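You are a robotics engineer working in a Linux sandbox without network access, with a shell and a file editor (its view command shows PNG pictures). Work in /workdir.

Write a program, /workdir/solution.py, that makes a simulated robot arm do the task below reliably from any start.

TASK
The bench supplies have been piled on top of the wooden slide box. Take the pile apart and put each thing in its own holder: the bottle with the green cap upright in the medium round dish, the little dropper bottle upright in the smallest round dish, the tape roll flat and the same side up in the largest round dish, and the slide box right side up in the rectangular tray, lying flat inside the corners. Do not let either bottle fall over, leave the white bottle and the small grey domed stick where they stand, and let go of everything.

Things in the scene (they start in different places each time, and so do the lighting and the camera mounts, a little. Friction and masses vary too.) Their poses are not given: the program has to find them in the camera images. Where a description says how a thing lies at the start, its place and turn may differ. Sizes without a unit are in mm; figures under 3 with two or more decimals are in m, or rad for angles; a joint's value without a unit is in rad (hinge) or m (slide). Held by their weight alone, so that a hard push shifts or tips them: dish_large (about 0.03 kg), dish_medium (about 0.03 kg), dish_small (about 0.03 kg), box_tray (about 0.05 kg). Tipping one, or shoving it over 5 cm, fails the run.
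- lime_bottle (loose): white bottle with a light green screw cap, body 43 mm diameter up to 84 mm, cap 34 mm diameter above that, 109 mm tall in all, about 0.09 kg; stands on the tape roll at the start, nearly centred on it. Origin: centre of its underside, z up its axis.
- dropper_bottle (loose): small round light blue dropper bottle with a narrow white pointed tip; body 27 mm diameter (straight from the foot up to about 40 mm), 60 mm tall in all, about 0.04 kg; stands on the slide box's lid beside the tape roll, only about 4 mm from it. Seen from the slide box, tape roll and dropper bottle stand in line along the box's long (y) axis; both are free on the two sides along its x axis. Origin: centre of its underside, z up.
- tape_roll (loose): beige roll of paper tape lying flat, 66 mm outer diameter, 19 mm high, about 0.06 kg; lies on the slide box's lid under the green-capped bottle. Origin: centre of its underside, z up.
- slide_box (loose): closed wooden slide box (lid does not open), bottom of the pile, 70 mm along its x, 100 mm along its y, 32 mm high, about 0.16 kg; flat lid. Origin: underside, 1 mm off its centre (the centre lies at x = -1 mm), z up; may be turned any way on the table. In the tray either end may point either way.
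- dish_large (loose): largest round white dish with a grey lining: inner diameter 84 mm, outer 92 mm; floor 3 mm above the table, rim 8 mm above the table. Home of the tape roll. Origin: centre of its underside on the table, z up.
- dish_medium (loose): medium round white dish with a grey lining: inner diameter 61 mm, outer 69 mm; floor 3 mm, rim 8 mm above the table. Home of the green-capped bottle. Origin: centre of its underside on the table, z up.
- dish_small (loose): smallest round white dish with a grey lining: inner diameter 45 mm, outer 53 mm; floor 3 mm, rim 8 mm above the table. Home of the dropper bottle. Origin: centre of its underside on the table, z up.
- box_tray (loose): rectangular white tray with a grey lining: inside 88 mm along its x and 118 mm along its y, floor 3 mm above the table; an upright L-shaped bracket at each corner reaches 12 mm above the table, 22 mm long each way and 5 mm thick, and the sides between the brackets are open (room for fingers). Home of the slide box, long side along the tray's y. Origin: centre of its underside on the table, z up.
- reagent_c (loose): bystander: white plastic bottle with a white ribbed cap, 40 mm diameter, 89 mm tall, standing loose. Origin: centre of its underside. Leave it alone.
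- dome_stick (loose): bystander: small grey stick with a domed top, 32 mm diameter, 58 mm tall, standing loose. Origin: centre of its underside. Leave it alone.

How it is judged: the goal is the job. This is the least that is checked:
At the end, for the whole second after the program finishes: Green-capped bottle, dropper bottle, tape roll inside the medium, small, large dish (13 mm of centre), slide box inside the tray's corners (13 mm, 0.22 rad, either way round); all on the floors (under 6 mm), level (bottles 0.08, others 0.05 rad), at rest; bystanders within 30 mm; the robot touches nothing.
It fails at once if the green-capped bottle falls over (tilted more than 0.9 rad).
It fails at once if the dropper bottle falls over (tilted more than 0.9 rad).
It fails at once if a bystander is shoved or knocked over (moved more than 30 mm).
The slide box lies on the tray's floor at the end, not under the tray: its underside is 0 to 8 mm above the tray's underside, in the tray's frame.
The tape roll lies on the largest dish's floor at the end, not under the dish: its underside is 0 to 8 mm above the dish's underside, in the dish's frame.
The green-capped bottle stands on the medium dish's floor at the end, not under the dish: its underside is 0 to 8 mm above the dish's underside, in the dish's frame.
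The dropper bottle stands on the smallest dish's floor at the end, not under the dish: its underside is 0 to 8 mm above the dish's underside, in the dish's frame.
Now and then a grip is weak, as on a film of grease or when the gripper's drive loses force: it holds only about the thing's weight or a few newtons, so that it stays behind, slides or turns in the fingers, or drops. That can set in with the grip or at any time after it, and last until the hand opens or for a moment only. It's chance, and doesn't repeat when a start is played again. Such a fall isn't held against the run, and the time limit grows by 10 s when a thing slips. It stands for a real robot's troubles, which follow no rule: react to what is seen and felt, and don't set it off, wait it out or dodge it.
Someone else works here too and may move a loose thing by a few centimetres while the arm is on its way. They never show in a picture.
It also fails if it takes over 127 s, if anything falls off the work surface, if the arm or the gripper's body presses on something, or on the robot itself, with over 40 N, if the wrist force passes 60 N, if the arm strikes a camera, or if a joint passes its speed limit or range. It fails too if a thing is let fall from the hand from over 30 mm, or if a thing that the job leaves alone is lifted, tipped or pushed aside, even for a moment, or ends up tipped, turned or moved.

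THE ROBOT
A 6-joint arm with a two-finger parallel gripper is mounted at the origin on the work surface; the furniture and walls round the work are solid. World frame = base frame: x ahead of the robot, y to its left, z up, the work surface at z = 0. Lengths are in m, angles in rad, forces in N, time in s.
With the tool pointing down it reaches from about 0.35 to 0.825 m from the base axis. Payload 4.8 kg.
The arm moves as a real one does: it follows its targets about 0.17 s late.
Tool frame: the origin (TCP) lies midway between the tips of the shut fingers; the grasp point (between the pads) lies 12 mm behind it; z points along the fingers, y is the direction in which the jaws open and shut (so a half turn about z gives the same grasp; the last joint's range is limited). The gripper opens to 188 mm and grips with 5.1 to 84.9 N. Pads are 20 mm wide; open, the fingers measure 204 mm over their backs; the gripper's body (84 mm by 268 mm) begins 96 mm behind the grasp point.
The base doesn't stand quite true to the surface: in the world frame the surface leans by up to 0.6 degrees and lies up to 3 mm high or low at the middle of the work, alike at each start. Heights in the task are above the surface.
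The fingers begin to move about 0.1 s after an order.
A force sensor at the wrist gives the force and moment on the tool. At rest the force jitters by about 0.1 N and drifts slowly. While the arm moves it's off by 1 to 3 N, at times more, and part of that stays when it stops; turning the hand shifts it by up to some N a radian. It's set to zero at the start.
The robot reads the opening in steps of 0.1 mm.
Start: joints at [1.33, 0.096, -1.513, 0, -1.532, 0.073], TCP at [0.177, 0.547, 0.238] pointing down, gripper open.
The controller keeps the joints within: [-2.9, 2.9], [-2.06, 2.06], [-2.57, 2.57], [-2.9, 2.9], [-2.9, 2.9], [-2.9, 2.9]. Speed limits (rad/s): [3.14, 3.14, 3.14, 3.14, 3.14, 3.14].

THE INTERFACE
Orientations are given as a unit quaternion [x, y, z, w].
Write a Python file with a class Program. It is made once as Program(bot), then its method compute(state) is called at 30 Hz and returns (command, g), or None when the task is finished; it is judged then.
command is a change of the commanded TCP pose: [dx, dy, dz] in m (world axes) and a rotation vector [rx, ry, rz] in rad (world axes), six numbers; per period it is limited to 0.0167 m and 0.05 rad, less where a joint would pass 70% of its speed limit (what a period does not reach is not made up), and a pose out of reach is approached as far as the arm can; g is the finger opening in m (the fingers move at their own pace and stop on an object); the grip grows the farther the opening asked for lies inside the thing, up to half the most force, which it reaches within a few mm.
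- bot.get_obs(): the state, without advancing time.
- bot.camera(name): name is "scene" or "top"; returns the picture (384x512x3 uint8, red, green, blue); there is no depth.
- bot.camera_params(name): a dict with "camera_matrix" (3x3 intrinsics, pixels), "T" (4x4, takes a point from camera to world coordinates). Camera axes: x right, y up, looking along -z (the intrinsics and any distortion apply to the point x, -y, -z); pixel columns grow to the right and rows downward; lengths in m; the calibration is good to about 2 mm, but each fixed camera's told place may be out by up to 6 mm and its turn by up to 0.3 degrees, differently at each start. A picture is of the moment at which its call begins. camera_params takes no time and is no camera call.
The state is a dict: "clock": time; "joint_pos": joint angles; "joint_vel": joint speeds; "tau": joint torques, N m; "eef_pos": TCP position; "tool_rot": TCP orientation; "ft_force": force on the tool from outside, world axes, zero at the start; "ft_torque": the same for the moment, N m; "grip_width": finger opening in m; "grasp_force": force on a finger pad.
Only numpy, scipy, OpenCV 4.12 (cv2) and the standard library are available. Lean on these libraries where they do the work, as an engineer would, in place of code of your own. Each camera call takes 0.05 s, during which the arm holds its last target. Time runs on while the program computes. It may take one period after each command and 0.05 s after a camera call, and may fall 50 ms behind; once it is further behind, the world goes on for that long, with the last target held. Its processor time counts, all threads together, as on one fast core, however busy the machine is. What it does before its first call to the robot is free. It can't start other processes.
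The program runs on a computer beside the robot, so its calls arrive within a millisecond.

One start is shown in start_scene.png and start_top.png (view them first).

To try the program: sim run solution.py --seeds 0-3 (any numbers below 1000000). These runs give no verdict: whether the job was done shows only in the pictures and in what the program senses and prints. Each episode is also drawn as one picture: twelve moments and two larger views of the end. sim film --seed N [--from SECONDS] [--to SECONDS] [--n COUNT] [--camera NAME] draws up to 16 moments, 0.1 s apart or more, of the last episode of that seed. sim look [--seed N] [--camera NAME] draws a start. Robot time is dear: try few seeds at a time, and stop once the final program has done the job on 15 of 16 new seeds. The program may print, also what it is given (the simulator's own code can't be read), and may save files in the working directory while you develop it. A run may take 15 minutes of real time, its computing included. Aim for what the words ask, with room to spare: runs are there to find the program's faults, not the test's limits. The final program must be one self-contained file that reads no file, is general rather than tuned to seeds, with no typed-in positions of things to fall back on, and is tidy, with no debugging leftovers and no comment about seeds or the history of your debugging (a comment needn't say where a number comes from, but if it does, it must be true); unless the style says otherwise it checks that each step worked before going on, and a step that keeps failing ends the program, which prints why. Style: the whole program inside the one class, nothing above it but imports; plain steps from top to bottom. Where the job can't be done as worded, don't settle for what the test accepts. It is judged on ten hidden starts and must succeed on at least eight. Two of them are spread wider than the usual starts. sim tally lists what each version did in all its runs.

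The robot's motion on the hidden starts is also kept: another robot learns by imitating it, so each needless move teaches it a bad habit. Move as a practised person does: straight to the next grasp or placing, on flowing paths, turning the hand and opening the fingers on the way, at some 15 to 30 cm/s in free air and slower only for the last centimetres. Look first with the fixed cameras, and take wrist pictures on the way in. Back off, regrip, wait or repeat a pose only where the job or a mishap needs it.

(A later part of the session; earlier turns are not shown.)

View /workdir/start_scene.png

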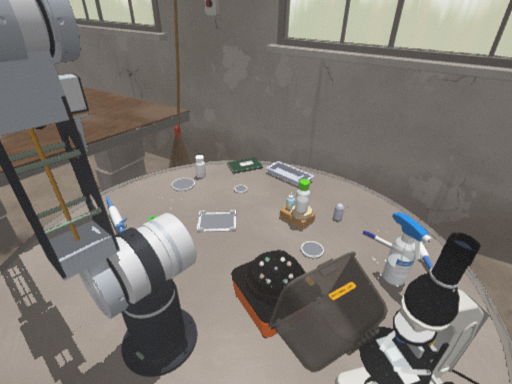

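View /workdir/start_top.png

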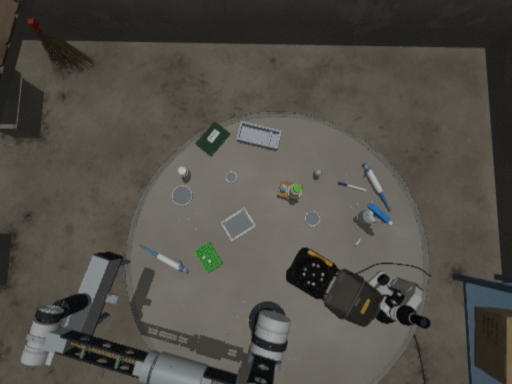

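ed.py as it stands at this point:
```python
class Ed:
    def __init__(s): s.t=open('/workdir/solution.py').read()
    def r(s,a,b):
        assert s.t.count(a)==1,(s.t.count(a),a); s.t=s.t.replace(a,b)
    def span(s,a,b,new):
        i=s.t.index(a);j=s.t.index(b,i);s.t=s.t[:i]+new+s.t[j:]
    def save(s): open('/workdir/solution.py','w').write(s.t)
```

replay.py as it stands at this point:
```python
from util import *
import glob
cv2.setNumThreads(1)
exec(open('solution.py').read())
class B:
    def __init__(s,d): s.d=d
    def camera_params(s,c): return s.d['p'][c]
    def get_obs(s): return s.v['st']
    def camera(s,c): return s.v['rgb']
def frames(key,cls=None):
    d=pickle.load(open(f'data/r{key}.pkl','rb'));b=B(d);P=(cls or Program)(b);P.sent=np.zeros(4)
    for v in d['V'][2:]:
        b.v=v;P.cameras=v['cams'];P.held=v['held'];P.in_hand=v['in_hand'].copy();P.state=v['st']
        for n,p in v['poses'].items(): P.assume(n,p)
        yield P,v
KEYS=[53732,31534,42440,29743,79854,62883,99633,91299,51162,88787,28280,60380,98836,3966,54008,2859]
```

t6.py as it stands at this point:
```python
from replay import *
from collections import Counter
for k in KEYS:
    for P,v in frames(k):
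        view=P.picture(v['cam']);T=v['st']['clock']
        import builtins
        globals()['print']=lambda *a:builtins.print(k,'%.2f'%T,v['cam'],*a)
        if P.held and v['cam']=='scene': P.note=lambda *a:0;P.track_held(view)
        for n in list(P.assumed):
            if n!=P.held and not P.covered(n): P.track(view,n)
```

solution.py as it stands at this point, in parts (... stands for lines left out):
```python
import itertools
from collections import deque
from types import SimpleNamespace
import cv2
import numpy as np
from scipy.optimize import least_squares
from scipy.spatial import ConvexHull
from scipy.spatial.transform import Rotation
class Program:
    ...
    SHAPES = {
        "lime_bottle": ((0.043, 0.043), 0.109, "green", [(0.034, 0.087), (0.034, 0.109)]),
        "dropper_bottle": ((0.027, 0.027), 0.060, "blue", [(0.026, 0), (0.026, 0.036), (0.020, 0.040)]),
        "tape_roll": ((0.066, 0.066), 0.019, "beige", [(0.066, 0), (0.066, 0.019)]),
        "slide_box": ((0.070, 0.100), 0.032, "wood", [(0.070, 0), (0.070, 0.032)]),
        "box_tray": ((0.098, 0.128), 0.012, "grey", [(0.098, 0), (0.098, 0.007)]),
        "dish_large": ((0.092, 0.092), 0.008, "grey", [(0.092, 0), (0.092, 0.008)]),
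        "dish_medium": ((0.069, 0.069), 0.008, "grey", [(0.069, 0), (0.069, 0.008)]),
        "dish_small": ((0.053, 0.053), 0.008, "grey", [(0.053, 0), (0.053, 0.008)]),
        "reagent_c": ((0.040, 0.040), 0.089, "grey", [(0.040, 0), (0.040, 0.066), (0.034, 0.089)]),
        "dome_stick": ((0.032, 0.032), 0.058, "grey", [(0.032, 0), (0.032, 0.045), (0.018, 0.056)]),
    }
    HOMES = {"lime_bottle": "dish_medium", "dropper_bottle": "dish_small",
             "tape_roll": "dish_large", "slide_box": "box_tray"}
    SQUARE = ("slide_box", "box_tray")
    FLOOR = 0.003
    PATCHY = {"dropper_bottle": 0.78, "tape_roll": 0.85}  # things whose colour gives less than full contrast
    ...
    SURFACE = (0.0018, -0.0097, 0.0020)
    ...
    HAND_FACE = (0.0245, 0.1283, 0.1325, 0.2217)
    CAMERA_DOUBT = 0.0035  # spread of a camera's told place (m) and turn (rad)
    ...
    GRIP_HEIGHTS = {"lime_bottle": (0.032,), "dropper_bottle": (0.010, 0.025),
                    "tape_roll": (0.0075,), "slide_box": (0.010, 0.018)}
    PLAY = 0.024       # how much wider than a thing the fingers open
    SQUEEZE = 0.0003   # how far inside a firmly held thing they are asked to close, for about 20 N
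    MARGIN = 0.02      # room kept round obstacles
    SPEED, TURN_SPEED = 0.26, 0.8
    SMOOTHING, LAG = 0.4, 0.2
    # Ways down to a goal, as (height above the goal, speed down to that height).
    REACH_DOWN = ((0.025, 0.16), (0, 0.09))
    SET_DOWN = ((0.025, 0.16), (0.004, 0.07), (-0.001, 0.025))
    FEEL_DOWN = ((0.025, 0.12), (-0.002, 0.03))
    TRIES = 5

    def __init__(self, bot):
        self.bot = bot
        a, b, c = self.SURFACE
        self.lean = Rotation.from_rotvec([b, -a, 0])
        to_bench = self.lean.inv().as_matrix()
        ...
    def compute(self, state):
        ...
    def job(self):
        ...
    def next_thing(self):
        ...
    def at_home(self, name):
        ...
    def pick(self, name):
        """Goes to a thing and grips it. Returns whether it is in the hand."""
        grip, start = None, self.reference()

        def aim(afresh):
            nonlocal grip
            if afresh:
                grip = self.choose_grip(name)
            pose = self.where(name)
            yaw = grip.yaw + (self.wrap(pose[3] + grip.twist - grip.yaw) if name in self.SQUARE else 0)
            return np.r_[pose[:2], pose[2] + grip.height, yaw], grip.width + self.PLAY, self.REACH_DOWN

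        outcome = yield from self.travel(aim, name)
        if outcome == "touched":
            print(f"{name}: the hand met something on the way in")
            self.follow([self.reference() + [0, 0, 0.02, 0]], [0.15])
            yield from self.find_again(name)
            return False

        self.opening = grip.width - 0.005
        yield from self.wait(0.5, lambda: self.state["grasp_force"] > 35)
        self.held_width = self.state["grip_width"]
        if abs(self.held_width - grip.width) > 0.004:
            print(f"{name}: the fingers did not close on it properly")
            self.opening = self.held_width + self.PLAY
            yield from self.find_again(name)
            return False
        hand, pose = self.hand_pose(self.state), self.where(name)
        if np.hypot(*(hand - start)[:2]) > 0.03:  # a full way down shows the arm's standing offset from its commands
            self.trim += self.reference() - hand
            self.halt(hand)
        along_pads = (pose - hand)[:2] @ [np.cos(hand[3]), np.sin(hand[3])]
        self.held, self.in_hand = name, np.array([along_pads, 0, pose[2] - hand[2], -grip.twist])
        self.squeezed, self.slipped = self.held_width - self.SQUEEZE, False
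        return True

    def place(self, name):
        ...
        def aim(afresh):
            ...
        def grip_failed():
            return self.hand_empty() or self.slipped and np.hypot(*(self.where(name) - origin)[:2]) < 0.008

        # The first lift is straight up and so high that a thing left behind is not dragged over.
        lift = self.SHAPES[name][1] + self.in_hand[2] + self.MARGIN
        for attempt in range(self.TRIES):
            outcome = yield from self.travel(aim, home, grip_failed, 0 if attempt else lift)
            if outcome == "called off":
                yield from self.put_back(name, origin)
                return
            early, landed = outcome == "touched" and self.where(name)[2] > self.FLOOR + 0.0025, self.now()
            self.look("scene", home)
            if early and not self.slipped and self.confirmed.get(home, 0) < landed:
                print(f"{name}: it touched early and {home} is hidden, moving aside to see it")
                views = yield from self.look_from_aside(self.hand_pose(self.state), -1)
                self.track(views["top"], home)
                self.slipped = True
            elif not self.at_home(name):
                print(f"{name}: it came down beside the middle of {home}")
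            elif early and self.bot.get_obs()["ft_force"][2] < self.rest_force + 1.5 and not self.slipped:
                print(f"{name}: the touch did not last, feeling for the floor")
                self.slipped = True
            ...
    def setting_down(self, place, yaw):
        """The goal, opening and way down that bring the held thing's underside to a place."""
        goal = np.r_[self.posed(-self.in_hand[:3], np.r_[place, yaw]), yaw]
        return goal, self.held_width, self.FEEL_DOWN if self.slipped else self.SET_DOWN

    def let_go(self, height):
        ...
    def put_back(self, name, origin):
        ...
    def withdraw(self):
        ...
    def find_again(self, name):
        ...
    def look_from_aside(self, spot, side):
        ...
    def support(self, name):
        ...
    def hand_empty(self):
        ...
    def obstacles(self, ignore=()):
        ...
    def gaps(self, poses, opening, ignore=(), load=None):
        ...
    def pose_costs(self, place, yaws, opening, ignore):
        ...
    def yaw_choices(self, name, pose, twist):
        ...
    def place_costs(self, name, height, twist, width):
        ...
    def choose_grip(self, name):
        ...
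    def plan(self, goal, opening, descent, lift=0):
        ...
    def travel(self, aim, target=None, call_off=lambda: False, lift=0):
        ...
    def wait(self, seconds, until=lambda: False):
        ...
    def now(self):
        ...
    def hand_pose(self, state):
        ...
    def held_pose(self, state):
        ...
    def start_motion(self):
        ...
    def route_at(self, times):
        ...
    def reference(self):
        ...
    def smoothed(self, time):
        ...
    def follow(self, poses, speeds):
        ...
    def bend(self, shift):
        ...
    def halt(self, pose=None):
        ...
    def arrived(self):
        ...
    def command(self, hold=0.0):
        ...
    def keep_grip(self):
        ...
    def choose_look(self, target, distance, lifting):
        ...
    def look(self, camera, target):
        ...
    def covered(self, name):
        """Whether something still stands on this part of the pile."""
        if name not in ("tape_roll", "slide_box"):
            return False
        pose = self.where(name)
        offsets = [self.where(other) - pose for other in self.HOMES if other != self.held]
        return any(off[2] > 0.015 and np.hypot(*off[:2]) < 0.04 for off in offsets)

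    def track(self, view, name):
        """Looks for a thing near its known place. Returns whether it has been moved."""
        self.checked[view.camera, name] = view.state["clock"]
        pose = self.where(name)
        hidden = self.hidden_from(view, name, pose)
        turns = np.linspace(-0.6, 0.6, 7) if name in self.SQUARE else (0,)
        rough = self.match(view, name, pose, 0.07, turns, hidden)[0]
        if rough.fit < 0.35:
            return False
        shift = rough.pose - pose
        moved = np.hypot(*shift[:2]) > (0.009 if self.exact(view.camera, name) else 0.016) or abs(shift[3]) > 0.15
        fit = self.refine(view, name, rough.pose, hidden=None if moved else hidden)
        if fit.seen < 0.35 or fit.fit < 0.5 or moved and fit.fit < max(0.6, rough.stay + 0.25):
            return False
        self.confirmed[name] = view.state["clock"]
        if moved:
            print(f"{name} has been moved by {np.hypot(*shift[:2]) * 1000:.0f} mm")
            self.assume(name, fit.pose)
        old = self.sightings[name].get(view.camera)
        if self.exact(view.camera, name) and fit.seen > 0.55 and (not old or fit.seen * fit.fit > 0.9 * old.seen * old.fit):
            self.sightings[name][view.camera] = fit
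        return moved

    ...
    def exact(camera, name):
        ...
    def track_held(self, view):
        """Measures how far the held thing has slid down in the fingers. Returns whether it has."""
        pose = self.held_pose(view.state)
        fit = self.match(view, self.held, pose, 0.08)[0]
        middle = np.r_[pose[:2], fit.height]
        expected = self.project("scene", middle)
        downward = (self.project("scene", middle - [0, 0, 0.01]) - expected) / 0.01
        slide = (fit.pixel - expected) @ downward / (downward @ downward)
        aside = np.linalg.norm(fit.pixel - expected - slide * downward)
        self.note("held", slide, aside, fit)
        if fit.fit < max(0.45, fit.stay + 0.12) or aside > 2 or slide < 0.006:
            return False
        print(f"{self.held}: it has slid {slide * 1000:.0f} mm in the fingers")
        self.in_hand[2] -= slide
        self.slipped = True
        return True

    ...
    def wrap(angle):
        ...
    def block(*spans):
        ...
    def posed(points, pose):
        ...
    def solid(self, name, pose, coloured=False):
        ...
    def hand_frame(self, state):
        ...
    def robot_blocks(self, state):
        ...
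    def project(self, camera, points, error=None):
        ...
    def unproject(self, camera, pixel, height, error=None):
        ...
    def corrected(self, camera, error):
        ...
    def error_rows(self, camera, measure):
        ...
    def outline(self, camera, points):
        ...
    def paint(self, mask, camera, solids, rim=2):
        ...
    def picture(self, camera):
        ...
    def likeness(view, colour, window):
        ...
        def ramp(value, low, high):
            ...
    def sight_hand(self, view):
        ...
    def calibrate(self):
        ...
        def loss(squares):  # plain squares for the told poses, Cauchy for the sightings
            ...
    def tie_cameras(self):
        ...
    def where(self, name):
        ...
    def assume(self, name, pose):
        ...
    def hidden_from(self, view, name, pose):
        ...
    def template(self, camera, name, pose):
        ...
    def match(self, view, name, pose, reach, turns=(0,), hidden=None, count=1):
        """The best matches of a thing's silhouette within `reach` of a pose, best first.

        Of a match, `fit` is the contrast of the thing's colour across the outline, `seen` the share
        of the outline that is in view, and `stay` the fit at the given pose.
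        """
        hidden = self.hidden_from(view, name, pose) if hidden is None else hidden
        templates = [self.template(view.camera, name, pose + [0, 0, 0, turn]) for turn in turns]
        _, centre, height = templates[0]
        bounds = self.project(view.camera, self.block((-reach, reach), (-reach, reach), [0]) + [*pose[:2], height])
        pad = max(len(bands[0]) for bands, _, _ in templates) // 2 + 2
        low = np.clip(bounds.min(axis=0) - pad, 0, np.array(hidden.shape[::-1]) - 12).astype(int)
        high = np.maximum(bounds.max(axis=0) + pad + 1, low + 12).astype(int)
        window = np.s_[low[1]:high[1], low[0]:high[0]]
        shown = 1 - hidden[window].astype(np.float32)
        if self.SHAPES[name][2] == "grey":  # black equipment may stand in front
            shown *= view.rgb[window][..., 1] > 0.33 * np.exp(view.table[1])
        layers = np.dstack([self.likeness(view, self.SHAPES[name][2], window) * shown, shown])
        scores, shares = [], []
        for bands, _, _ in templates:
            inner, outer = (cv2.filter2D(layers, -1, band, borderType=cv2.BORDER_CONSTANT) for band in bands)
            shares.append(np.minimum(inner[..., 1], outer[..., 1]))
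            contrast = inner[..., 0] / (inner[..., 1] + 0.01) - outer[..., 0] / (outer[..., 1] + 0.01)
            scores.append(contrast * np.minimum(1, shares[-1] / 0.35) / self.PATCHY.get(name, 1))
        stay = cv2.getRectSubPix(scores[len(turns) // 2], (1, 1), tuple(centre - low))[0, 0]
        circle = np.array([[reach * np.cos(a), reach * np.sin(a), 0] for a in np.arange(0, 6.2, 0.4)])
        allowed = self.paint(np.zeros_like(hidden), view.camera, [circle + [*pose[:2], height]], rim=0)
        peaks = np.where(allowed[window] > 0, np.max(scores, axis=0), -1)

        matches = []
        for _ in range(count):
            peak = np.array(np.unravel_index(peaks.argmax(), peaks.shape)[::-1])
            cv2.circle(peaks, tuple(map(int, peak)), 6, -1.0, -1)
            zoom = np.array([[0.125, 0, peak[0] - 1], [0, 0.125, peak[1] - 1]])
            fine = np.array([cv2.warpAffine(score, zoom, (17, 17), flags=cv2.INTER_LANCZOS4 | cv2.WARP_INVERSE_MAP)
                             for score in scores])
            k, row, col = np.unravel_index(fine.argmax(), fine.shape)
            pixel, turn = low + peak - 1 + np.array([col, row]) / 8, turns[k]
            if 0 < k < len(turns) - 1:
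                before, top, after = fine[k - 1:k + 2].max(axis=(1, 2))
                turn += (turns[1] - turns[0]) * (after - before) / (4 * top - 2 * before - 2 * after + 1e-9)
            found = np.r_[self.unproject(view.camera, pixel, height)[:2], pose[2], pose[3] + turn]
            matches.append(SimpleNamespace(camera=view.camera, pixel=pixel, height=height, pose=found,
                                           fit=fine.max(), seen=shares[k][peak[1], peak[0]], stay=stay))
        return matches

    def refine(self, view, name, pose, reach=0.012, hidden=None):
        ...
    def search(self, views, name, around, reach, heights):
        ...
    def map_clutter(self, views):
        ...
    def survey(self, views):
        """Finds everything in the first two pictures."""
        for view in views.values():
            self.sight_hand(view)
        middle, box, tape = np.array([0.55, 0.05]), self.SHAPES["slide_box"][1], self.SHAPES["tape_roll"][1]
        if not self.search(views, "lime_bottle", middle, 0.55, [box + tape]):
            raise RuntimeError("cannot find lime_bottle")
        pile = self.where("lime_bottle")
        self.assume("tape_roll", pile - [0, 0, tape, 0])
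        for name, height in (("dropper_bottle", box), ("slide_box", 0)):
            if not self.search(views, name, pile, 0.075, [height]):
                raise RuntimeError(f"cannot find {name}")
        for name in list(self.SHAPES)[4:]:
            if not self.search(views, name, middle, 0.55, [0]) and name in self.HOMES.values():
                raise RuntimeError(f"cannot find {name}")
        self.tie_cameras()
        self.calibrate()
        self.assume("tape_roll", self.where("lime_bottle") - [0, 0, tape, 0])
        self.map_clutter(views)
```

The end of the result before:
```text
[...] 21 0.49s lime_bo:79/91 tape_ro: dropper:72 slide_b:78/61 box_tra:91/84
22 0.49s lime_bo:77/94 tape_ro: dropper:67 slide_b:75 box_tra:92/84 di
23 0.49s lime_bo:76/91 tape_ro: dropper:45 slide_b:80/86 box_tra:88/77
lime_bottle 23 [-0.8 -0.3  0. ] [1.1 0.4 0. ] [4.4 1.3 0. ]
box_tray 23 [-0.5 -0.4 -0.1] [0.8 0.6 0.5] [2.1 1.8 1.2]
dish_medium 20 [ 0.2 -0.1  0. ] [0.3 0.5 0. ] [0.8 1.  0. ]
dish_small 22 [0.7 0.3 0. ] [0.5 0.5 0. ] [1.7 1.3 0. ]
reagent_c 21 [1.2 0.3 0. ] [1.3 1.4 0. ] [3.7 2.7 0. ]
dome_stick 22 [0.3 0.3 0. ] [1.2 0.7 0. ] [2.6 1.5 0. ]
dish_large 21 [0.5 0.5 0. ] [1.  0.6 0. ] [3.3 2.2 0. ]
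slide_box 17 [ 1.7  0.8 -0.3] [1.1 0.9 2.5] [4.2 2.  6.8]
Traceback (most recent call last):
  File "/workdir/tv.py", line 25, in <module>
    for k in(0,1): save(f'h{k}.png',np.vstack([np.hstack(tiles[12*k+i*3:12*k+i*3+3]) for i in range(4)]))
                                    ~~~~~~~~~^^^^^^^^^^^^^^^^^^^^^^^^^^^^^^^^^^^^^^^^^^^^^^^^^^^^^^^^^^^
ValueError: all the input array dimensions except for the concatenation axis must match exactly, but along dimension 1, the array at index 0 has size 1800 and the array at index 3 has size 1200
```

```bash
cd /workdir; python3 - <<'E'
from ed import Ed
e=Ed()
e.span('        for name, height in (("dropper_bottle", box)','        for name in list(self.SHAPES)[4:]','''        dropper_seen = self.search(views, "dropper_bottle", pile, 0.075, [box])
        if not self.search(views, "slide_box", pile, 0.075, [0]):
            raise RuntimeError("cannot find slide_box")
''')
e.r("""        self.assume("tape_roll", self.where("lime_bottle") - [0, 0, tape, 0])
""","""        pile, base = self.where("lime_bottle") - [0, 0, tape, 0], self.where("slide_box")
        self.assume("tape_roll", pile)
        if not dropper_seen:  # hidden behind the tall bottle: it stands beside the tape, along the box
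            along = np.array([-np.sin(base[3]), np.cos(base[3]), 0, 0])
            apart = (self.SHAPES["tape_roll"][0][0] + self.SHAPES["dropper_bottle"][0][0]) / 2 + 0.004
            self.assume("dropper_bottle", pile + along * np.sign(along @ (base - pile)) * apart)
""")
e.save()
E
cat > t6.py <<'E'
from replay import *
import replay,builtins,sys
tiles=[]
for k in (list(map(int,sys.argv[1:])) or KEYS):
    for P,v in frames(k):
        view=P.picture(v['cam']);T=v['st']['clock']
        def pr(m):
            n=m.split()[0].strip(':')
            if n=='dish_medium': return
            builtins.print(k,'%.2f'%T,v['cam'],m);p=v['poses'][n];o=np.round(P.project(v['cam'],p[:3]+[0,0,.03])).astype(int)-24
            im=cv2.resize(cv2.getRectSubPix(v['rgb'],(49,49),tuple(map(float,o+24))),None,fx=6,fy=6,interpolation=cv2.INTER_CUBIC)
            cv2.polylines(im,[(((P.outline(v['cam'],P.solid(n,p,True))-o)*6+2.5)*16).astype(np.int32)],True,(255,0,0),1,cv2.LINE_AA,4);cv2.putText(im,f'{k} {T:.2f}',(3,14),0,.5,(255,255,0));tiles.append(im)
        replay.print=pr
        if P.held and v['cam']=='scene': P.note=lambda *a:0;P.track_held(view)
        for n in list(P.assumed):
            if n!=P.held and not P.covered(n): P.track(view,n)
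tiles+=[tiles[0]*0]*(-len(tiles)%6)
save('h.png',np.vstack([np.hstack(tiles[i:i+6]) for i in range(0,len(tiles),6)]))
E
export OMP_NUM_THREADS=1 OPENBLAS_NUM_THREADS=1; python3 t6.py
```

View /workdir/h.png

```text
53732 4.79 scene tape_roll has been moved by 11 mm
31534 4.79 scene lime_bottle: it has slid 7 mm in the fingers
29743 12.85 scene dropper_bottle: it has slid 9 mm in the fingers
79854 5.50 scene lime_bottle: it has slid 16 mm in the fingers
62883 10.32 scene dropper_bottle: it has slid 35 mm in the fingers
91299 17.77 scene tape_roll: it has slid 7 mm in the fingers
51162 15.57 scene tape_roll has been moved by 26 mm
51162 16.12 scene tape_roll has been moved by 20 mm
51162 17.88 scene tape_roll: it has slid 22 mm in the fingers
51162 27.58 scene slide_box: it has slid 16 mm in the fingers
28280 4.69 scene lime_bottle: it has slid 32 mm in the fingers
28280 13.18 scene lime_bottle has been moved by 20 mm
28280 13.88 scene lime_bottle has been moved by 19 mm
28280 14.22 top lime_bottle has been moved by 19 mm
54008 16.48 scene dropper_bottle has been moved by 21 mm
```

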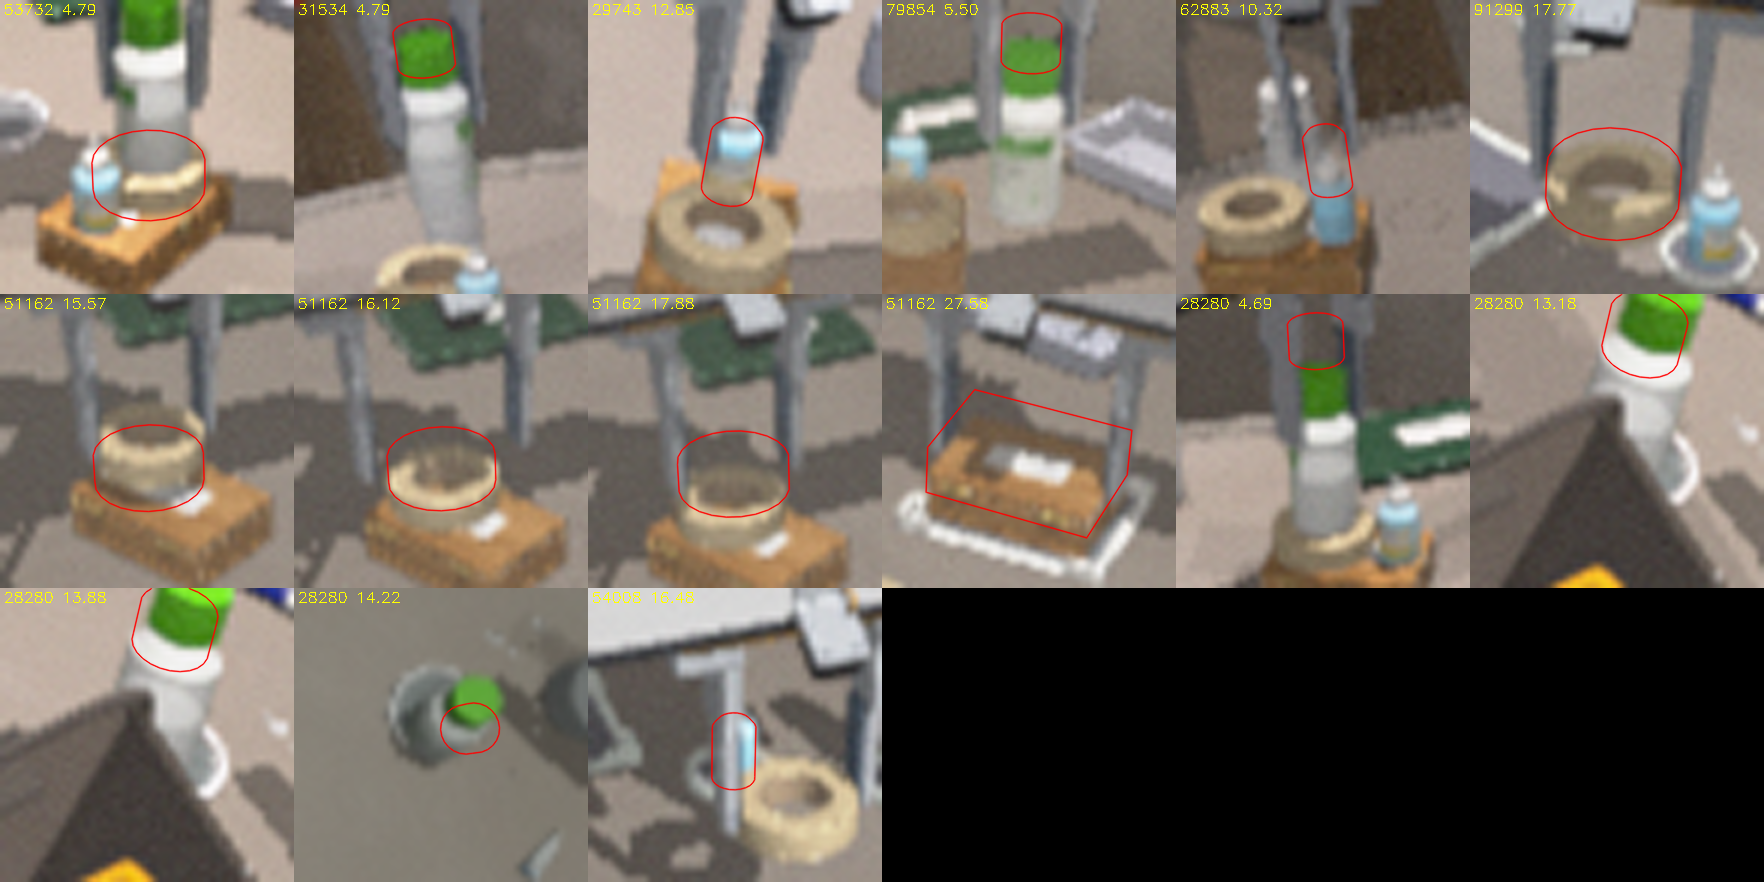

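```bash
cd /workdir; python3 - <<'E'
from ed import Ed
e=Ed()
e.r("for other in self.HOMES if other != self.held]","for other in self.HOMES]")
e.r("""        if fit.seen < 0.35 or fit.fit < 0.5 or moved and fit.fit < max(0.6, rough.stay + 0.25):
            return False
""","""        if fit.seen < 0.35 or fit.fit < 0.5:
            return False
        if moved and (fit.fit < max(0.6, rough.stay + 0.25) or rough.stay_seen < 0.35 and fit.seen < 0.7):
            return False
""")
e.r("        stay = cv2.getRectSubPix(scores[len(turns) // 2], (1, 1), tuple(centre - low))[0, 0]\n","""        stay, stay_seen = (cv2.getRectSubPix(maps[len(turns) // 2], (1, 1), tuple(centre - low))[0, 0]
                           for maps in (scores, shares))
""")
e.r("seen=shares[k][peak[1], peak[0]], stay=stay))","seen=shares[k][peak[1], peak[0]],\n                                           stay=stay, stay_seen=stay_seen))")
e.r("and `stay` the fit at the given pose.","and `stay` and `stay_seen` the same at the given pose.")
e.r("""        self.note("held", slide, aside, fit)\n""","")
e.r("or aside > 2 or slide < 0.006:","or aside > 2 or slide < (0.006 if self.exact(\"scene\", self.held) else 0.011):")
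e.r("        self.slipped = True\n        return True","        self.slid += slide\n        self.slipped = True\n        return True")
e.r("self.squeezed, self.slipped = self.held_width - self.SQUEEZE, False","self.squeezed, self.slipped, self.slid = self.held_width - self.SQUEEZE, False, 0")
e.r("    FEEL_DOWN = ((0.025, 0.12), (-0.002, 0.03))\n","")
e.r("        return goal, self.held_width, self.FEEL_DOWN if self.slipped else self.SET_DOWN\n","""        feel_down = ((0.025, 0.12), (-0.002 - min(self.slid, 0.006), 0.03))  # its height is now less sure
        return goal, self.held_width, feel_down if self.slipped else self.SET_DOWN
""")
e.save()
E
export OMP_NUM_THREADS=1 OPENBLAS_NUM_THREADS=1; python3 t6.py 53732 29743 54008;  python3 tv.py | grep -c cannot; sed -n 1,500p solution.py
```

```text
0
import itertools
from collections import deque
from types import SimpleNamespace

import cv2
import numpy as np
from scipy.optimize import least_squares
from scipy.spatial import ConvexHull
from scipy.spatial.transform import Rotation


class Program:
    """Takes the pile apart from the top down and puts each thing in its holder.

    Everything is worked out in the bench frame, whose plane z = 0 is the work surface.
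    A pose is [x, y, z, yaw]; for a thing, z is the height of its underside.
    """

    # Size in x and y, height, the colour it is known by, and (width, height) rings of the coloured part.
    SHAPES = {
        "lime_bottle": ((0.043, 0.043), 0.109, "green", [(0.034, 0.087), (0.034, 0.109)]),
        "dropper_bottle": ((0.027, 0.027), 0.060, "blue", [(0.026, 0), (0.026, 0.036), (0.020, 0.040)]),
        "tape_roll": ((0.066, 0.066), 0.019, "beige", [(0.066, 0), (0.066, 0.019)]),
        "slide_box": ((0.070, 0.100), 0.032, "wood", [(0.070, 0), (0.070, 0.032)]),
        "box_tray": ((0.098, 0.128), 0.012, "grey", [(0.098, 0), (0.098, 0.007)]),
        "dish_large": ((0.092, 0.092), 0.008, "grey", [(0.092, 0), (0.092, 0.008)]),
        "dish_medium": ((0.069, 0.069), 0.008, "grey", [(0.069, 0), (0.069, 0.008)]),
        "dish_small": ((0.053, 0.053), 0.008, "grey", [(0.053, 0), (0.053, 0.008)]),
        "reagent_c": ((0.040, 0.040), 0.089, "grey", [(0.040, 0), (0.040, 0.066), (0.034, 0.089)]),
        "dome_stick": ((0.032, 0.032), 0.058, "grey", [(0.032, 0), (0.032, 0.045), (0.018, 0.056)]),
    }
    HOMES = {"lime_bottle": "dish_medium", "dropper_bottle": "dish_small",
             "tape_roll": "dish_large", "slide_box": "box_tray"}
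    SQUARE = ("slide_box", "box_tray")
    FLOOR = 0.003
    PATCHY = {"dropper_bottle": 0.78, "tape_roll": 0.85}  # things whose colour gives less than full contrast

    # The surface in the base frame, z = a x + b y + c, measured by touching it with the fingertips.
    SURFACE = (0.0018, -0.0097, 0.0020)
    # The light part of the gripper's body, measured in pictures: half thickness, half length,
    # and how far its lower and upper edges lie behind the fingertips.
    HAND_FACE = (0.0245, 0.1283, 0.1325, 0.2217)
    CAMERA_DOUBT = 0.0035  # spread of a camera's told place (m) and turn (rad)

    # Heights of the fingertips above a thing's underside, the deeper grip preferred.
    GRIP_HEIGHTS = {"lime_bottle": (0.032,), "dropper_bottle": (0.010, 0.025),
                    "tape_roll": (0.0075,), "slide_box": (0.010, 0.018)}
    PLAY = 0.024       # how much wider than a thing the fingers open
    SQUEEZE = 0.0003   # how far inside a firmly held thing they are asked to close, for about 20 N
    MARGIN = 0.02      # room kept round obstacles
    SPEED, TURN_SPEED = 0.26, 0.8
    SMOOTHING, LAG = 0.4, 0.2
    # Ways down to a goal, as (height above the goal, speed down to that height).
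    REACH_DOWN = ((0.025, 0.16), (0, 0.09))
    SET_DOWN = ((0.025, 0.16), (0.004, 0.07), (-0.001, 0.025))
    TRIES = 5

    def __init__(self, bot):
        self.bot = bot
        a, b, c = self.SURFACE
        self.lean = Rotation.from_rotvec([b, -a, 0])
        to_bench = self.lean.inv().as_matrix()
        self.told = {}
        for camera in ("scene", "top"):
            told = bot.camera_params(camera)
            self.told[camera] = (told["camera_matrix"], to_bench @ (told["T"][:3, 3] - [0, 0, c]),
                                 to_bench @ told["T"][:3, :3])
        self.cameras, self.errors = dict(self.told), np.zeros(12)
        self.hand_sightings, self.shared_sightings = [], []
        self.assumed, self.sightings = {}, {}
        self.held, self.in_hand, self.held_width, self.slipped = None, np.zeros(4), 0, False
        self.looks, self.checked, self.confirmed = 0, {}, {}
        self.steps = self.job()

    def compute(self, state):
        self.state = state
        try:
            return next(self.steps), self.opening
        except StopIteration:
            print("done: everything is in its holder")
        except RuntimeError as trouble:
            print("stopped:", trouble)
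        return None

    # ------------------------------------------------------------------ the job

    def job(self):
        self.start_motion()
        self.survey({camera: self.picture(camera) for camera in self.told})
        tries = dict.fromkeys(self.HOMES, 0)
        while name := self.next_thing():
            tries[name] += 1
            if tries[name] > self.TRIES:
                raise RuntimeError(f"{name} is still not in its holder after {self.TRIES} tries")
            if (yield from self.pick(name)):
                yield from self.place(name)
            if not self.next_thing():
                yield from self.withdraw()

    def next_thing(self):
        return next((name for name in self.HOMES if not self.at_home(name)), None)

    def at_home(self, name):
        off = self.where(name) - self.where(self.HOMES[name])
        return np.hypot(*off[:2]) < 0.008 and (name not in self.SQUARE or abs(self.wrap(off[3])) < 0.15)

    def pick(self, name):
        """Goes to a thing and grips it. Returns whether it is in the hand."""
        grip, start = None, self.reference()

        def aim(afresh):
            nonlocal grip
            if afresh:
                grip = self.choose_grip(name)
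            pose = self.where(name)
            yaw = grip.yaw + (self.wrap(pose[3] + grip.twist - grip.yaw) if name in self.SQUARE else 0)
            return np.r_[pose[:2], pose[2] + grip.height, yaw], grip.width + self.PLAY, self.REACH_DOWN

        outcome = yield from self.travel(aim, name)
        if outcome == "touched":
            print(f"{name}: the hand met something on the way in")
            self.follow([self.reference() + [0, 0, 0.02, 0]], [0.15])
            yield from self.find_again(name)
            return False

        self.opening = grip.width - 0.005
        yield from self.wait(0.5, lambda: self.state["grasp_force"] > 35)
        self.held_width = self.state["grip_width"]
        if abs(self.held_width - grip.width) > 0.004:
            print(f"{name}: the fingers did not close on it properly")
            self.opening = self.held_width + self.PLAY
            yield from self.find_again(name)
            return False
        hand, pose = self.hand_pose(self.state), self.where(name)
        if np.hypot(*(hand - start)[:2]) > 0.03:  # a full way down shows the arm's standing offset from its commands
            self.trim += self.reference() - hand
            self.halt(hand)
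        along_pads = (pose - hand)[:2] @ [np.cos(hand[3]), np.sin(hand[3])]
        self.held, self.in_hand = name, np.array([along_pads, 0, pose[2] - hand[2], -grip.twist])
        self.squeezed, self.slipped, self.slid = self.held_width - self.SQUEEZE, False, 0
        return True

    def place(self, name):
        """Carries the held thing to its holder, sets it down and lets go."""
        home, origin, yaw = self.HOMES[name], self.where(name), None

        def aim(afresh):
            nonlocal yaw
            holder = self.where(home)
            if afresh:
                yaws, costs = self.place_costs(name, -self.in_hand[2], -self.in_hand[3], self.held_width)
                yaw = yaws[np.argmin(costs + 0.6 * abs(yaws - self.reference()[3]))]
            if name in self.SQUARE:
                yaw += self.wrap(holder[3] - self.in_hand[3] - yaw)
            return self.setting_down(np.r_[holder[:2], self.FLOOR], yaw)

        def grip_failed():
            return self.hand_empty() or self.slipped and np.hypot(*(self.where(name) - origin)[:2]) < 0.008

        # The first lift is straight up and so high that a thing left behind is not dragged over.
        lift = self.SHAPES[name][1] + self.in_hand[2] + self.MARGIN
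        for attempt in range(self.TRIES):
            outcome = yield from self.travel(aim, home, grip_failed, 0 if attempt else lift)
            if outcome == "called off":
                yield from self.put_back(name, origin)
                return
            early, landed = outcome == "touched" and self.where(name)[2] > self.FLOOR + 0.0025, self.now()
            self.look("scene", home)
            if early and not self.slipped and self.confirmed.get(home, 0) < landed:
                print(f"{name}: it touched early and {home} is hidden, moving aside to see it")
                views = yield from self.look_from_aside(self.hand_pose(self.state), -1)
                self.track(views["top"], home)
                self.slipped = True
            elif not self.at_home(name):
                print(f"{name}: it came down beside the middle of {home}")
            elif early and self.bot.get_obs()["ft_force"][2] < self.rest_force + 1.5 and not self.slipped:
                print(f"{name}: the touch did not last, feeling for the floor")
                self.slipped = True
            else:
                yield from self.let_go(self.FLOOR)
                return
        raise RuntimeError(f"{name} cannot be set down in {home}")

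    def setting_down(self, place, yaw):
        """The goal, opening and way down that bring the held thing's underside to a place."""
        goal = np.r_[self.posed(-self.in_hand[:3], np.r_[place, yaw]), yaw]
        feel_down = ((0.025, 0.12), (-0.002 - min(self.slid, 0.006), 0.03))  # its height is now less sure
        return goal, self.held_width, feel_down if self.slipped else self.SET_DOWN

    def let_go(self, height):
        name, pose = self.held, self.where(self.held)
        self.held = None
        self.assume(name, [pose[0], pose[1], height, pose[3]])
        self.opening = self.held_width + self.PLAY
        yield from self.wait(1, lambda: self.state["grip_width"] > self.held_width + 0.002)
        if self.state["grip_width"] < self.held_width + 0.002:
            raise RuntimeError(f"the fingers do not let go of {name}")

    def put_back(self, name, origin):
        """After a failing grip: lowers the thing to where it was, or finds it if it is gone."""
        self.halt()
        if not self.hand_empty():
            print(f"{name}: the grip is weak, setting it back down for a new one")
            yaw = origin[3] - self.in_hand[3]
            yield from self.travel(lambda afresh: self.setting_down(origin[:3], yaw), None, self.hand_empty)
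        if not self.hand_empty():
            yield from self.let_go(origin[2])
            return
        print(f"{name}: it slipped out of the fingers")
        self.halt()
        self.held, self.opening = None, self.held_width + self.PLAY
        yield from self.find_again(name)

    def withdraw(self):
        """Lifts the hand clear and checks the finished work with both cameras."""
        pose = self.reference()
        self.follow([pose + [0, 0, 0.09, 0]], [0.2])
        yield from self.wait(2, self.arrived)
        for camera in self.told:
            view = self.picture(camera)
            for name, home in self.HOMES.items():
                self.track(view, name)
                self.track(view, home)

    def find_again(self, name):
        """After a mishap: checks the thing's old place and its holder, else moves aside and searches for it."""
        yield from self.wait(0.4)
        view, old = self.picture("scene"), self.where(name)
        for guess in (old, self.where(self.HOMES[name]) + [0, 0, self.FLOOR, 0]):
            fit = self.refine(view, name, guess)
            if fit.fit > 0.5:
                self.assume(name, guess if np.hypot(*(fit.pose - guess)[:2]) < 0.006 else fit.pose)
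                return
        hand = self.hand_pose(self.state)
        self.assume(name, np.r_[hand[:2], old[2:]])
        onward = np.sign(old[0] * hand[1] - old[1] * hand[0])  # a dropped thing lies behind the hand
        for side in (onward, -onward):
            views = yield from self.look_from_aside(hand, side)
            if any(self.search(views, name, hand, reach, {0, old[2]}) for reach in (0.15, 0.5)):
                self.search(views, name, self.where(name), 0.03, [self.support(name)])
                return
        raise RuntimeError(f"cannot find {name} any more")

    def look_from_aside(self, spot, side):
        """Swings the arm out of the top camera's way to a spot, to the left (1) or right (-1) if it can."""
        bearing = np.arctan2(spot[1], spot[0])
        side = 1 if bearing < 0 else side or -1
        swing = 0.5 * side
        aside = np.r_[self.posed(np.r_[spot[:2], 0.19], [0, 0, 0, swing]), spot[3] + swing]
        yield from self.travel(lambda afresh: (aside, self.opening, ((0, 0.16),)))
        return {camera: self.picture(camera) for camera in self.told}

    def support(self, name):
        """The height of what a thing stands on, judged from where the others are."""
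        pose, heights = self.where(name), [0]
        for other in self.assumed:
            at, ((width, _), height) = self.where(other), self.SHAPES[other][:2]
            distance = np.hypot(*(pose - at)[:2])
            if other in self.HOMES.values() and distance < (width + self.SHAPES[name][0][0]) / 2:
                heights.append(self.FLOOR + 0.002)
            elif other in ("slide_box", "tape_roll") and name not in (other, "slide_box") and distance < 0.7 * width:
                heights.append(at[2] + height if name != "dropper_bottle" or other == "slide_box" else 0)
        return max(heights)

    def hand_empty(self):
        return self.state["grip_width"] < self.held_width - 0.002 and self.state["grasp_force"] < 0.5

    # ------------------------------------------------------------------ choosing grips and paths

    def obstacles(self, ignore=()):
        """Points on top of everything that stands on the bench."""
        clouds = [self.clutter]
        for name in self.assumed:
            if name != self.held and name not in ignore:
                (width, length), height = self.SHAPES[name][:2]
                flat = self.block(np.linspace(-0.5, 0.5, 11), np.linspace(-0.5, 0.5, 11))
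                if name not in self.SQUARE:
                    flat /= np.maximum(1, 2 * np.linalg.norm(flat, axis=1, keepdims=True))
                clouds.append(self.posed(np.c_[flat * [width, length], np.full(len(flat), height)], self.where(name)))
        return np.vstack(clouds)

    def gaps(self, poses, opening, ignore=(), load=None):
        """For each part of the hand: its sideways distance from each obstacle point at each pose,
        and the fingertip height at which it would just pass over that point."""
        points = self.obstacles(ignore)
        low, high = poses[:, :2].min(axis=0) - 0.17, poses[:, :2].max(axis=0) + 0.17
        points = points[np.all((points[:, :2] > low) & (points[:, :2] < high), axis=1)]
        dx, dy = points[:, 0] - poses[:, :1], points[:, 1] - poses[:, 1:2]
        c, s = np.cos(poses[:, 3:]), np.sin(poses[:, 3:])
        across, along = abs(c * dx + s * dy), abs(c * dy - s * dx)
        parts = [(0.011, opening / 2 + 0.010, 0), (0.018, opening / 2 + 0.018, 0.06),  # fingers
                 (0.028, 0.136, 0.108), (0.062, 0.018, 0.108)]                         # body and its bracket
        if load:
            width, length = self.SHAPES[load][0]
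            parts.append(((length if opening < (width + length) / 2 else width) / 2, opening / 2, self.in_hand[2]))
        return [(np.maximum(across - x, along - y), points[:, 2] - rise) for x, y, rise in parts]

    def pose_costs(self, place, yaws, opening, ignore):
        """How awkward each yaw is at a place: crowded, near the wrist's limit, or blocking the view."""
        costs = np.zeros(len(yaws))
        for beside, over in self.gaps(np.c_[np.tile(place, (len(yaws), 1)), yaws], opening, ignore):
            room = np.maximum(beside, 2 * (place[2] - over)).min(axis=1, initial=self.MARGIN)
            costs += 5 * (1 - room / self.MARGIN) ** 2
        wrist = np.arctan2(place[1], place[0]) + 0.08 - yaws
        sight = place[:2] - self.cameras["scene"][1][:2]
        return costs + 100 * np.maximum(abs(wrist) - 2.4, 0) + np.sin(yaws - np.arctan2(sight[1], sight[0])) ** 4

    def yaw_choices(self, name, pose, twist):
        if name in self.SQUARE:
            return self.wrap(pose[3] + twist) + np.pi * np.arange(-1, 2)
        return np.arange(-np.pi, np.pi, np.pi / 24)

    def place_costs(self, name, height, twist, width):
        holder = self.where(self.HOMES[name])
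        yaws = self.yaw_choices(name, holder, twist)
        place = np.r_[holder[:2], self.FLOOR + height]
        return yaws, self.pose_costs(place, yaws, width + self.PLAY, (name, self.HOMES[name]))

    def choose_grip(self, name):
        """The grip with the most room and the least turning, both here and at the holder."""
        pose, (width, length), grips = self.where(name), self.SHAPES[name][0], []
        ignore = [name] + [other for other in self.assumed
                           if self.where(other)[2] + self.SHAPES[other][1] < pose[2] + 0.006]
        sides = [(np.pi / 2, width), (0, length)] if name in self.SQUARE else [(0, width)]
        for (rank, height), (twist, span) in itertools.product(enumerate(self.GRIP_HEIGHTS[name]), sides):
            yaws = self.yaw_choices(name, pose, twist)
            costs = self.pose_costs(pose[:3] + [0, 0, height], yaws, span + self.PLAY, ignore)
            later, later_costs = self.place_costs(name, height, twist, span)
            costs += 0.6 * abs(yaws - self.reference()[3]) + 2.5 * rank + 0.6 * (span > width)
            costs += np.min(later_costs + 0.6 * abs(later - yaws[:, None]), axis=1)
            grips.append(SimpleNamespace(cost=costs.min(), yaw=yaws[costs.argmin()],
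                                         height=height, twist=twist, width=span))
        return min(grips, key=lambda grip: grip.cost)

    def plan(self, goal, opening, descent, lift=0):
        """Sets off on an arch to the goal that clears all obstacles and ends straight downward.

        Returns the fingertip height above which the fingers are free of what stands at the start.
        """
        start = self.reference()
        distance = np.hypot(*(goal - start)[:2])
        if distance < 0.006 and abs(goal[3] - start[3]) < 0.15:
            descent = [step for step in descent[:-1] if goal[2] + step[0] < start[2]] + [descent[-1]]
            self.follow([goal + [0, 0, height, 0] for height, _ in descent], [speed for _, speed in descent])
            return 0
        share = np.linspace(0, 1, int(max(distance / 0.012, abs(goal[3] - start[3]) / 0.08)) + 2)
        path = start + share[:, None] * (goal - start)
        path[1:-1, :2] *= np.maximum(1, 0.37 / np.linalg.norm(path[1:-1, :2], axis=1, keepdims=True))
        gaps = self.gaps(path, max(opening, min(self.opening, 0.13)), load=self.held)
        need = np.max([np.where(beside < self.MARGIN, over, 0).max(axis=1, initial=0) for beside, over in gaps], axis=0)
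        need += self.MARGIN
        ends = max(start[2] + lift, need[0]), max(goal[2] + descent[0][0], need[-1])
        arch = np.interp(share, (0, 1), ends) + min(0.02, 0.1 * distance) * 4 * share * (1 - share)
        profile = np.c_[np.r_[share, 0, 1], np.r_[np.maximum(need, arch), -1, -1]]
        taut = np.sort(ConvexHull(profile).vertices)[:-2]
        path[:, 2] = np.interp(share, *profile[taut].T)
        self.follow(list(path) + [goal + [0, 0, height, 0] for height, _ in descent],
                    [0.18] + [self.SPEED] * (len(path) - 1) + [speed for _, speed in descent])
        return need[0] - self.MARGIN

    # ------------------------------------------------------------------ moving

    def travel(self, aim, target=None, call_off=lambda: False, lift=0):
        """Flies to what aim() gives, watching on the way. Ends "arrived", "touched" or "called off"."""
        start = self.reference()
        goal, opening, descent = aim(True)
        free_height = self.plan(goal, opening, descent, lift)
        forces, next_look = deque(maxlen=14), self.now() + (0.45 if lift else 0.1)
        while not self.arrived():
            hand = self.hand_pose(self.state)
            distance, above = np.hypot(*(hand - goal)[:2]), hand[2] - goal[2]
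            if not self.held and min(hand[2], self.smoothed(self.now())[2]) > free_height:
                self.opening = opening
            if call_off():
                return "called off"

            forces.append(self.state["ft_force"][2])
            self.rest_force = np.median(forces)
            creeping = self.held and distance < 0.01 and above < (0.02 if self.slipped else 0.008)
            if len(forces) > 5 and forces[-1] - self.rest_force > (2.5 if creeping else 8 if distance < 0.03 else 15):
                self.halt(hand)
                return "touched"

            if self.now() >= next_look and (distance > 0.03 or above > 0.02):
                camera, pause = self.choose_look(target, distance, lift and np.hypot(*(hand - start)[:2]) < 0.008)
                yield self.command(hold=0.05)
                next_look = self.now() + pause
                changed = self.look(camera, target)
                if distance < 0.06:
                    changed &= {target, self.held}
                update, opening, way_down = aim(bool(changed))
                if changed and distance < 0.06:
                    self.halt()
                if changed or way_down != descent:
                    free_height = self.plan(update, opening, way_down)
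                else:
                    self.bend(update - goal)
                goal, descent = update, way_down
            yield self.command()
        return "arrived"

    def wait(self, seconds, until=lambda: False):
        end = self.now() + seconds
        while self.now() < end and not until():
            yield self.command()

    def now(self):
        return self.bot.get_obs()["clock"]

    def hand_pose(self, state):
        tip, turn = self.hand_frame(state)
        yaw = turn.as_euler("zyx")[0]
        return np.r_[tip, yaw + 2 * np.pi * np.round((self.sent[3] - yaw) / (2 * np.pi))]

    def held_pose(self, state):
        hand = self.hand_pose(state)
        return np.r_[self.posed(self.in_hand[:3], hand), hand[3] + self.in_hand[3]]

    def start_motion(self):
        self.sent = np.zeros(4)
        self.sent = self.hand_pose(self.state)
        self.sent_turn = self.hand_frame(self.state)[1]
        self.trim = np.zeros(4)
        self.opening = self.state["grip_width"]
        self.halt(self.sent)

    def route_at(self, times):
        return np.array([np.interp(times, self.route_times, column) for column in self.route.T]).T

    def reference(self):
        return self.route_at(self.now())

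    def smoothed(self, time):
        """The route averaged over the last moments, which rounds its corners, starts and stops."""
        return np.average(self.route_at(time - np.linspace(0, self.SMOOTHING, 25)), axis=0, weights=np.hanning(25))

    def follow(self, poses, speeds):
        """Replaces what is left of the route."""
        now = self.now()
        poses = np.vstack([self.route_at(now)] + poses)
        legs = np.diff(poses, axis=0)
        spans = np.maximum(np.linalg.norm(legs[:, :3], axis=1) / speeds, abs(legs[:, 3]) / self.TURN_SPEED) + 1e-6
        past = self.route_times < now
        self.route = np.vstack([self.route[past], poses])
        self.route_times = np.r_[self.route_times[past], now + np.cumsum(np.r_[0, spans])]

    def bend(self, shift):
        """Moves the end of the route a little, easing the change in."""
        now = self.now()
        times = np.union1d(self.route_times, [now, now + 0.1])
        self.route = self.route_at(times) + np.clip((times - now) / 0.1, 0, 1)[:, None] * shift
        self.route_times = times

    def halt(self, pose=None):
        now = self.now()
        self.route = np.array([self.smoothed(now) if pose is None else pose])
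        self.route_times = np.array([now])

    def arrived(self):
        now = self.now() - (0.75 * self.LAG if self.held else 0)
        return now > self.route_times[-1] and np.linalg.norm(self.smoothed(now) - self.route[-1]) < 0.0004

    def command(self, hold=0.0):
        """The step toward the route's present point; `hold` leads it before a camera call's pause."""
        now = self.now()
        if self.held:
            self.keep_grip()
        step = self.smoothed(now + hold / 2) + self.trim - self.sent
        step[:3] /= max(1, np.linalg.norm(step[:3]) / 0.0165)
        step[3] = np.clip(step[3], -0.048, 0.048)
        self.sent = self.sent + step
        turn, self.sent_turn = self.sent_turn, Rotation.from_euler("z", self.sent[3])
        return np.r_[self.lean.apply(step[:3]), self.lean.apply((self.sent_turn * turn.inv()).as_rotvec())]

    def keep_grip(self):
        """Keeps up a moderate squeeze, notes a weak one, and lets the fingers close in if the thing is gone."""
        force, least = self.state["grasp_force"], self.held_width - 0.003
        self.squeezed = max(min(self.squeezed, self.state["grip_width"] - self.SQUEEZE), least)
        self.opening = self.squeezed if force > 1 else least
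        self.slipped |= force < 8

    # ------------------------------------------------------------------ keeping watch

    def choose_look(self, target, distance, lifting):
        """Which camera to use now, and how long until the next picture."""
        if lifting:
            return "scene", 0.15
        side_view = self.sightings[target].get("scene") if target in self.HOMES.values() else True
        if distance < 0.3 and not side_view:  # a holder that is hidden from the scene camera
            return ("top" if self.looks % 3 else "scene"), 0.15
        return ("top" if self.looks % 2 and distance > 0.1 else "scene"), 0.3

    def look(self, camera, target):
        """Takes a picture on the move. Returns the things that are no longer where they were."""
        view = self.picture(camera)
        self.looks += 1
        self.sight_hand(view)
        self.calibrate()
        changed = {self.held} if self.held and camera == "scene" and self.track_held(view) else set()
        waiting = sorted((name for name in self.assumed if name != self.held and not self.covered(name)),
Traceback (most recent call last):
  File "/workdir/t6.py", line 17, in <module>
    tiles+=[tiles[0]*0]*(-len(tiles)%6)
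            ~~~~~^^^
IndexError: list index out of range
```

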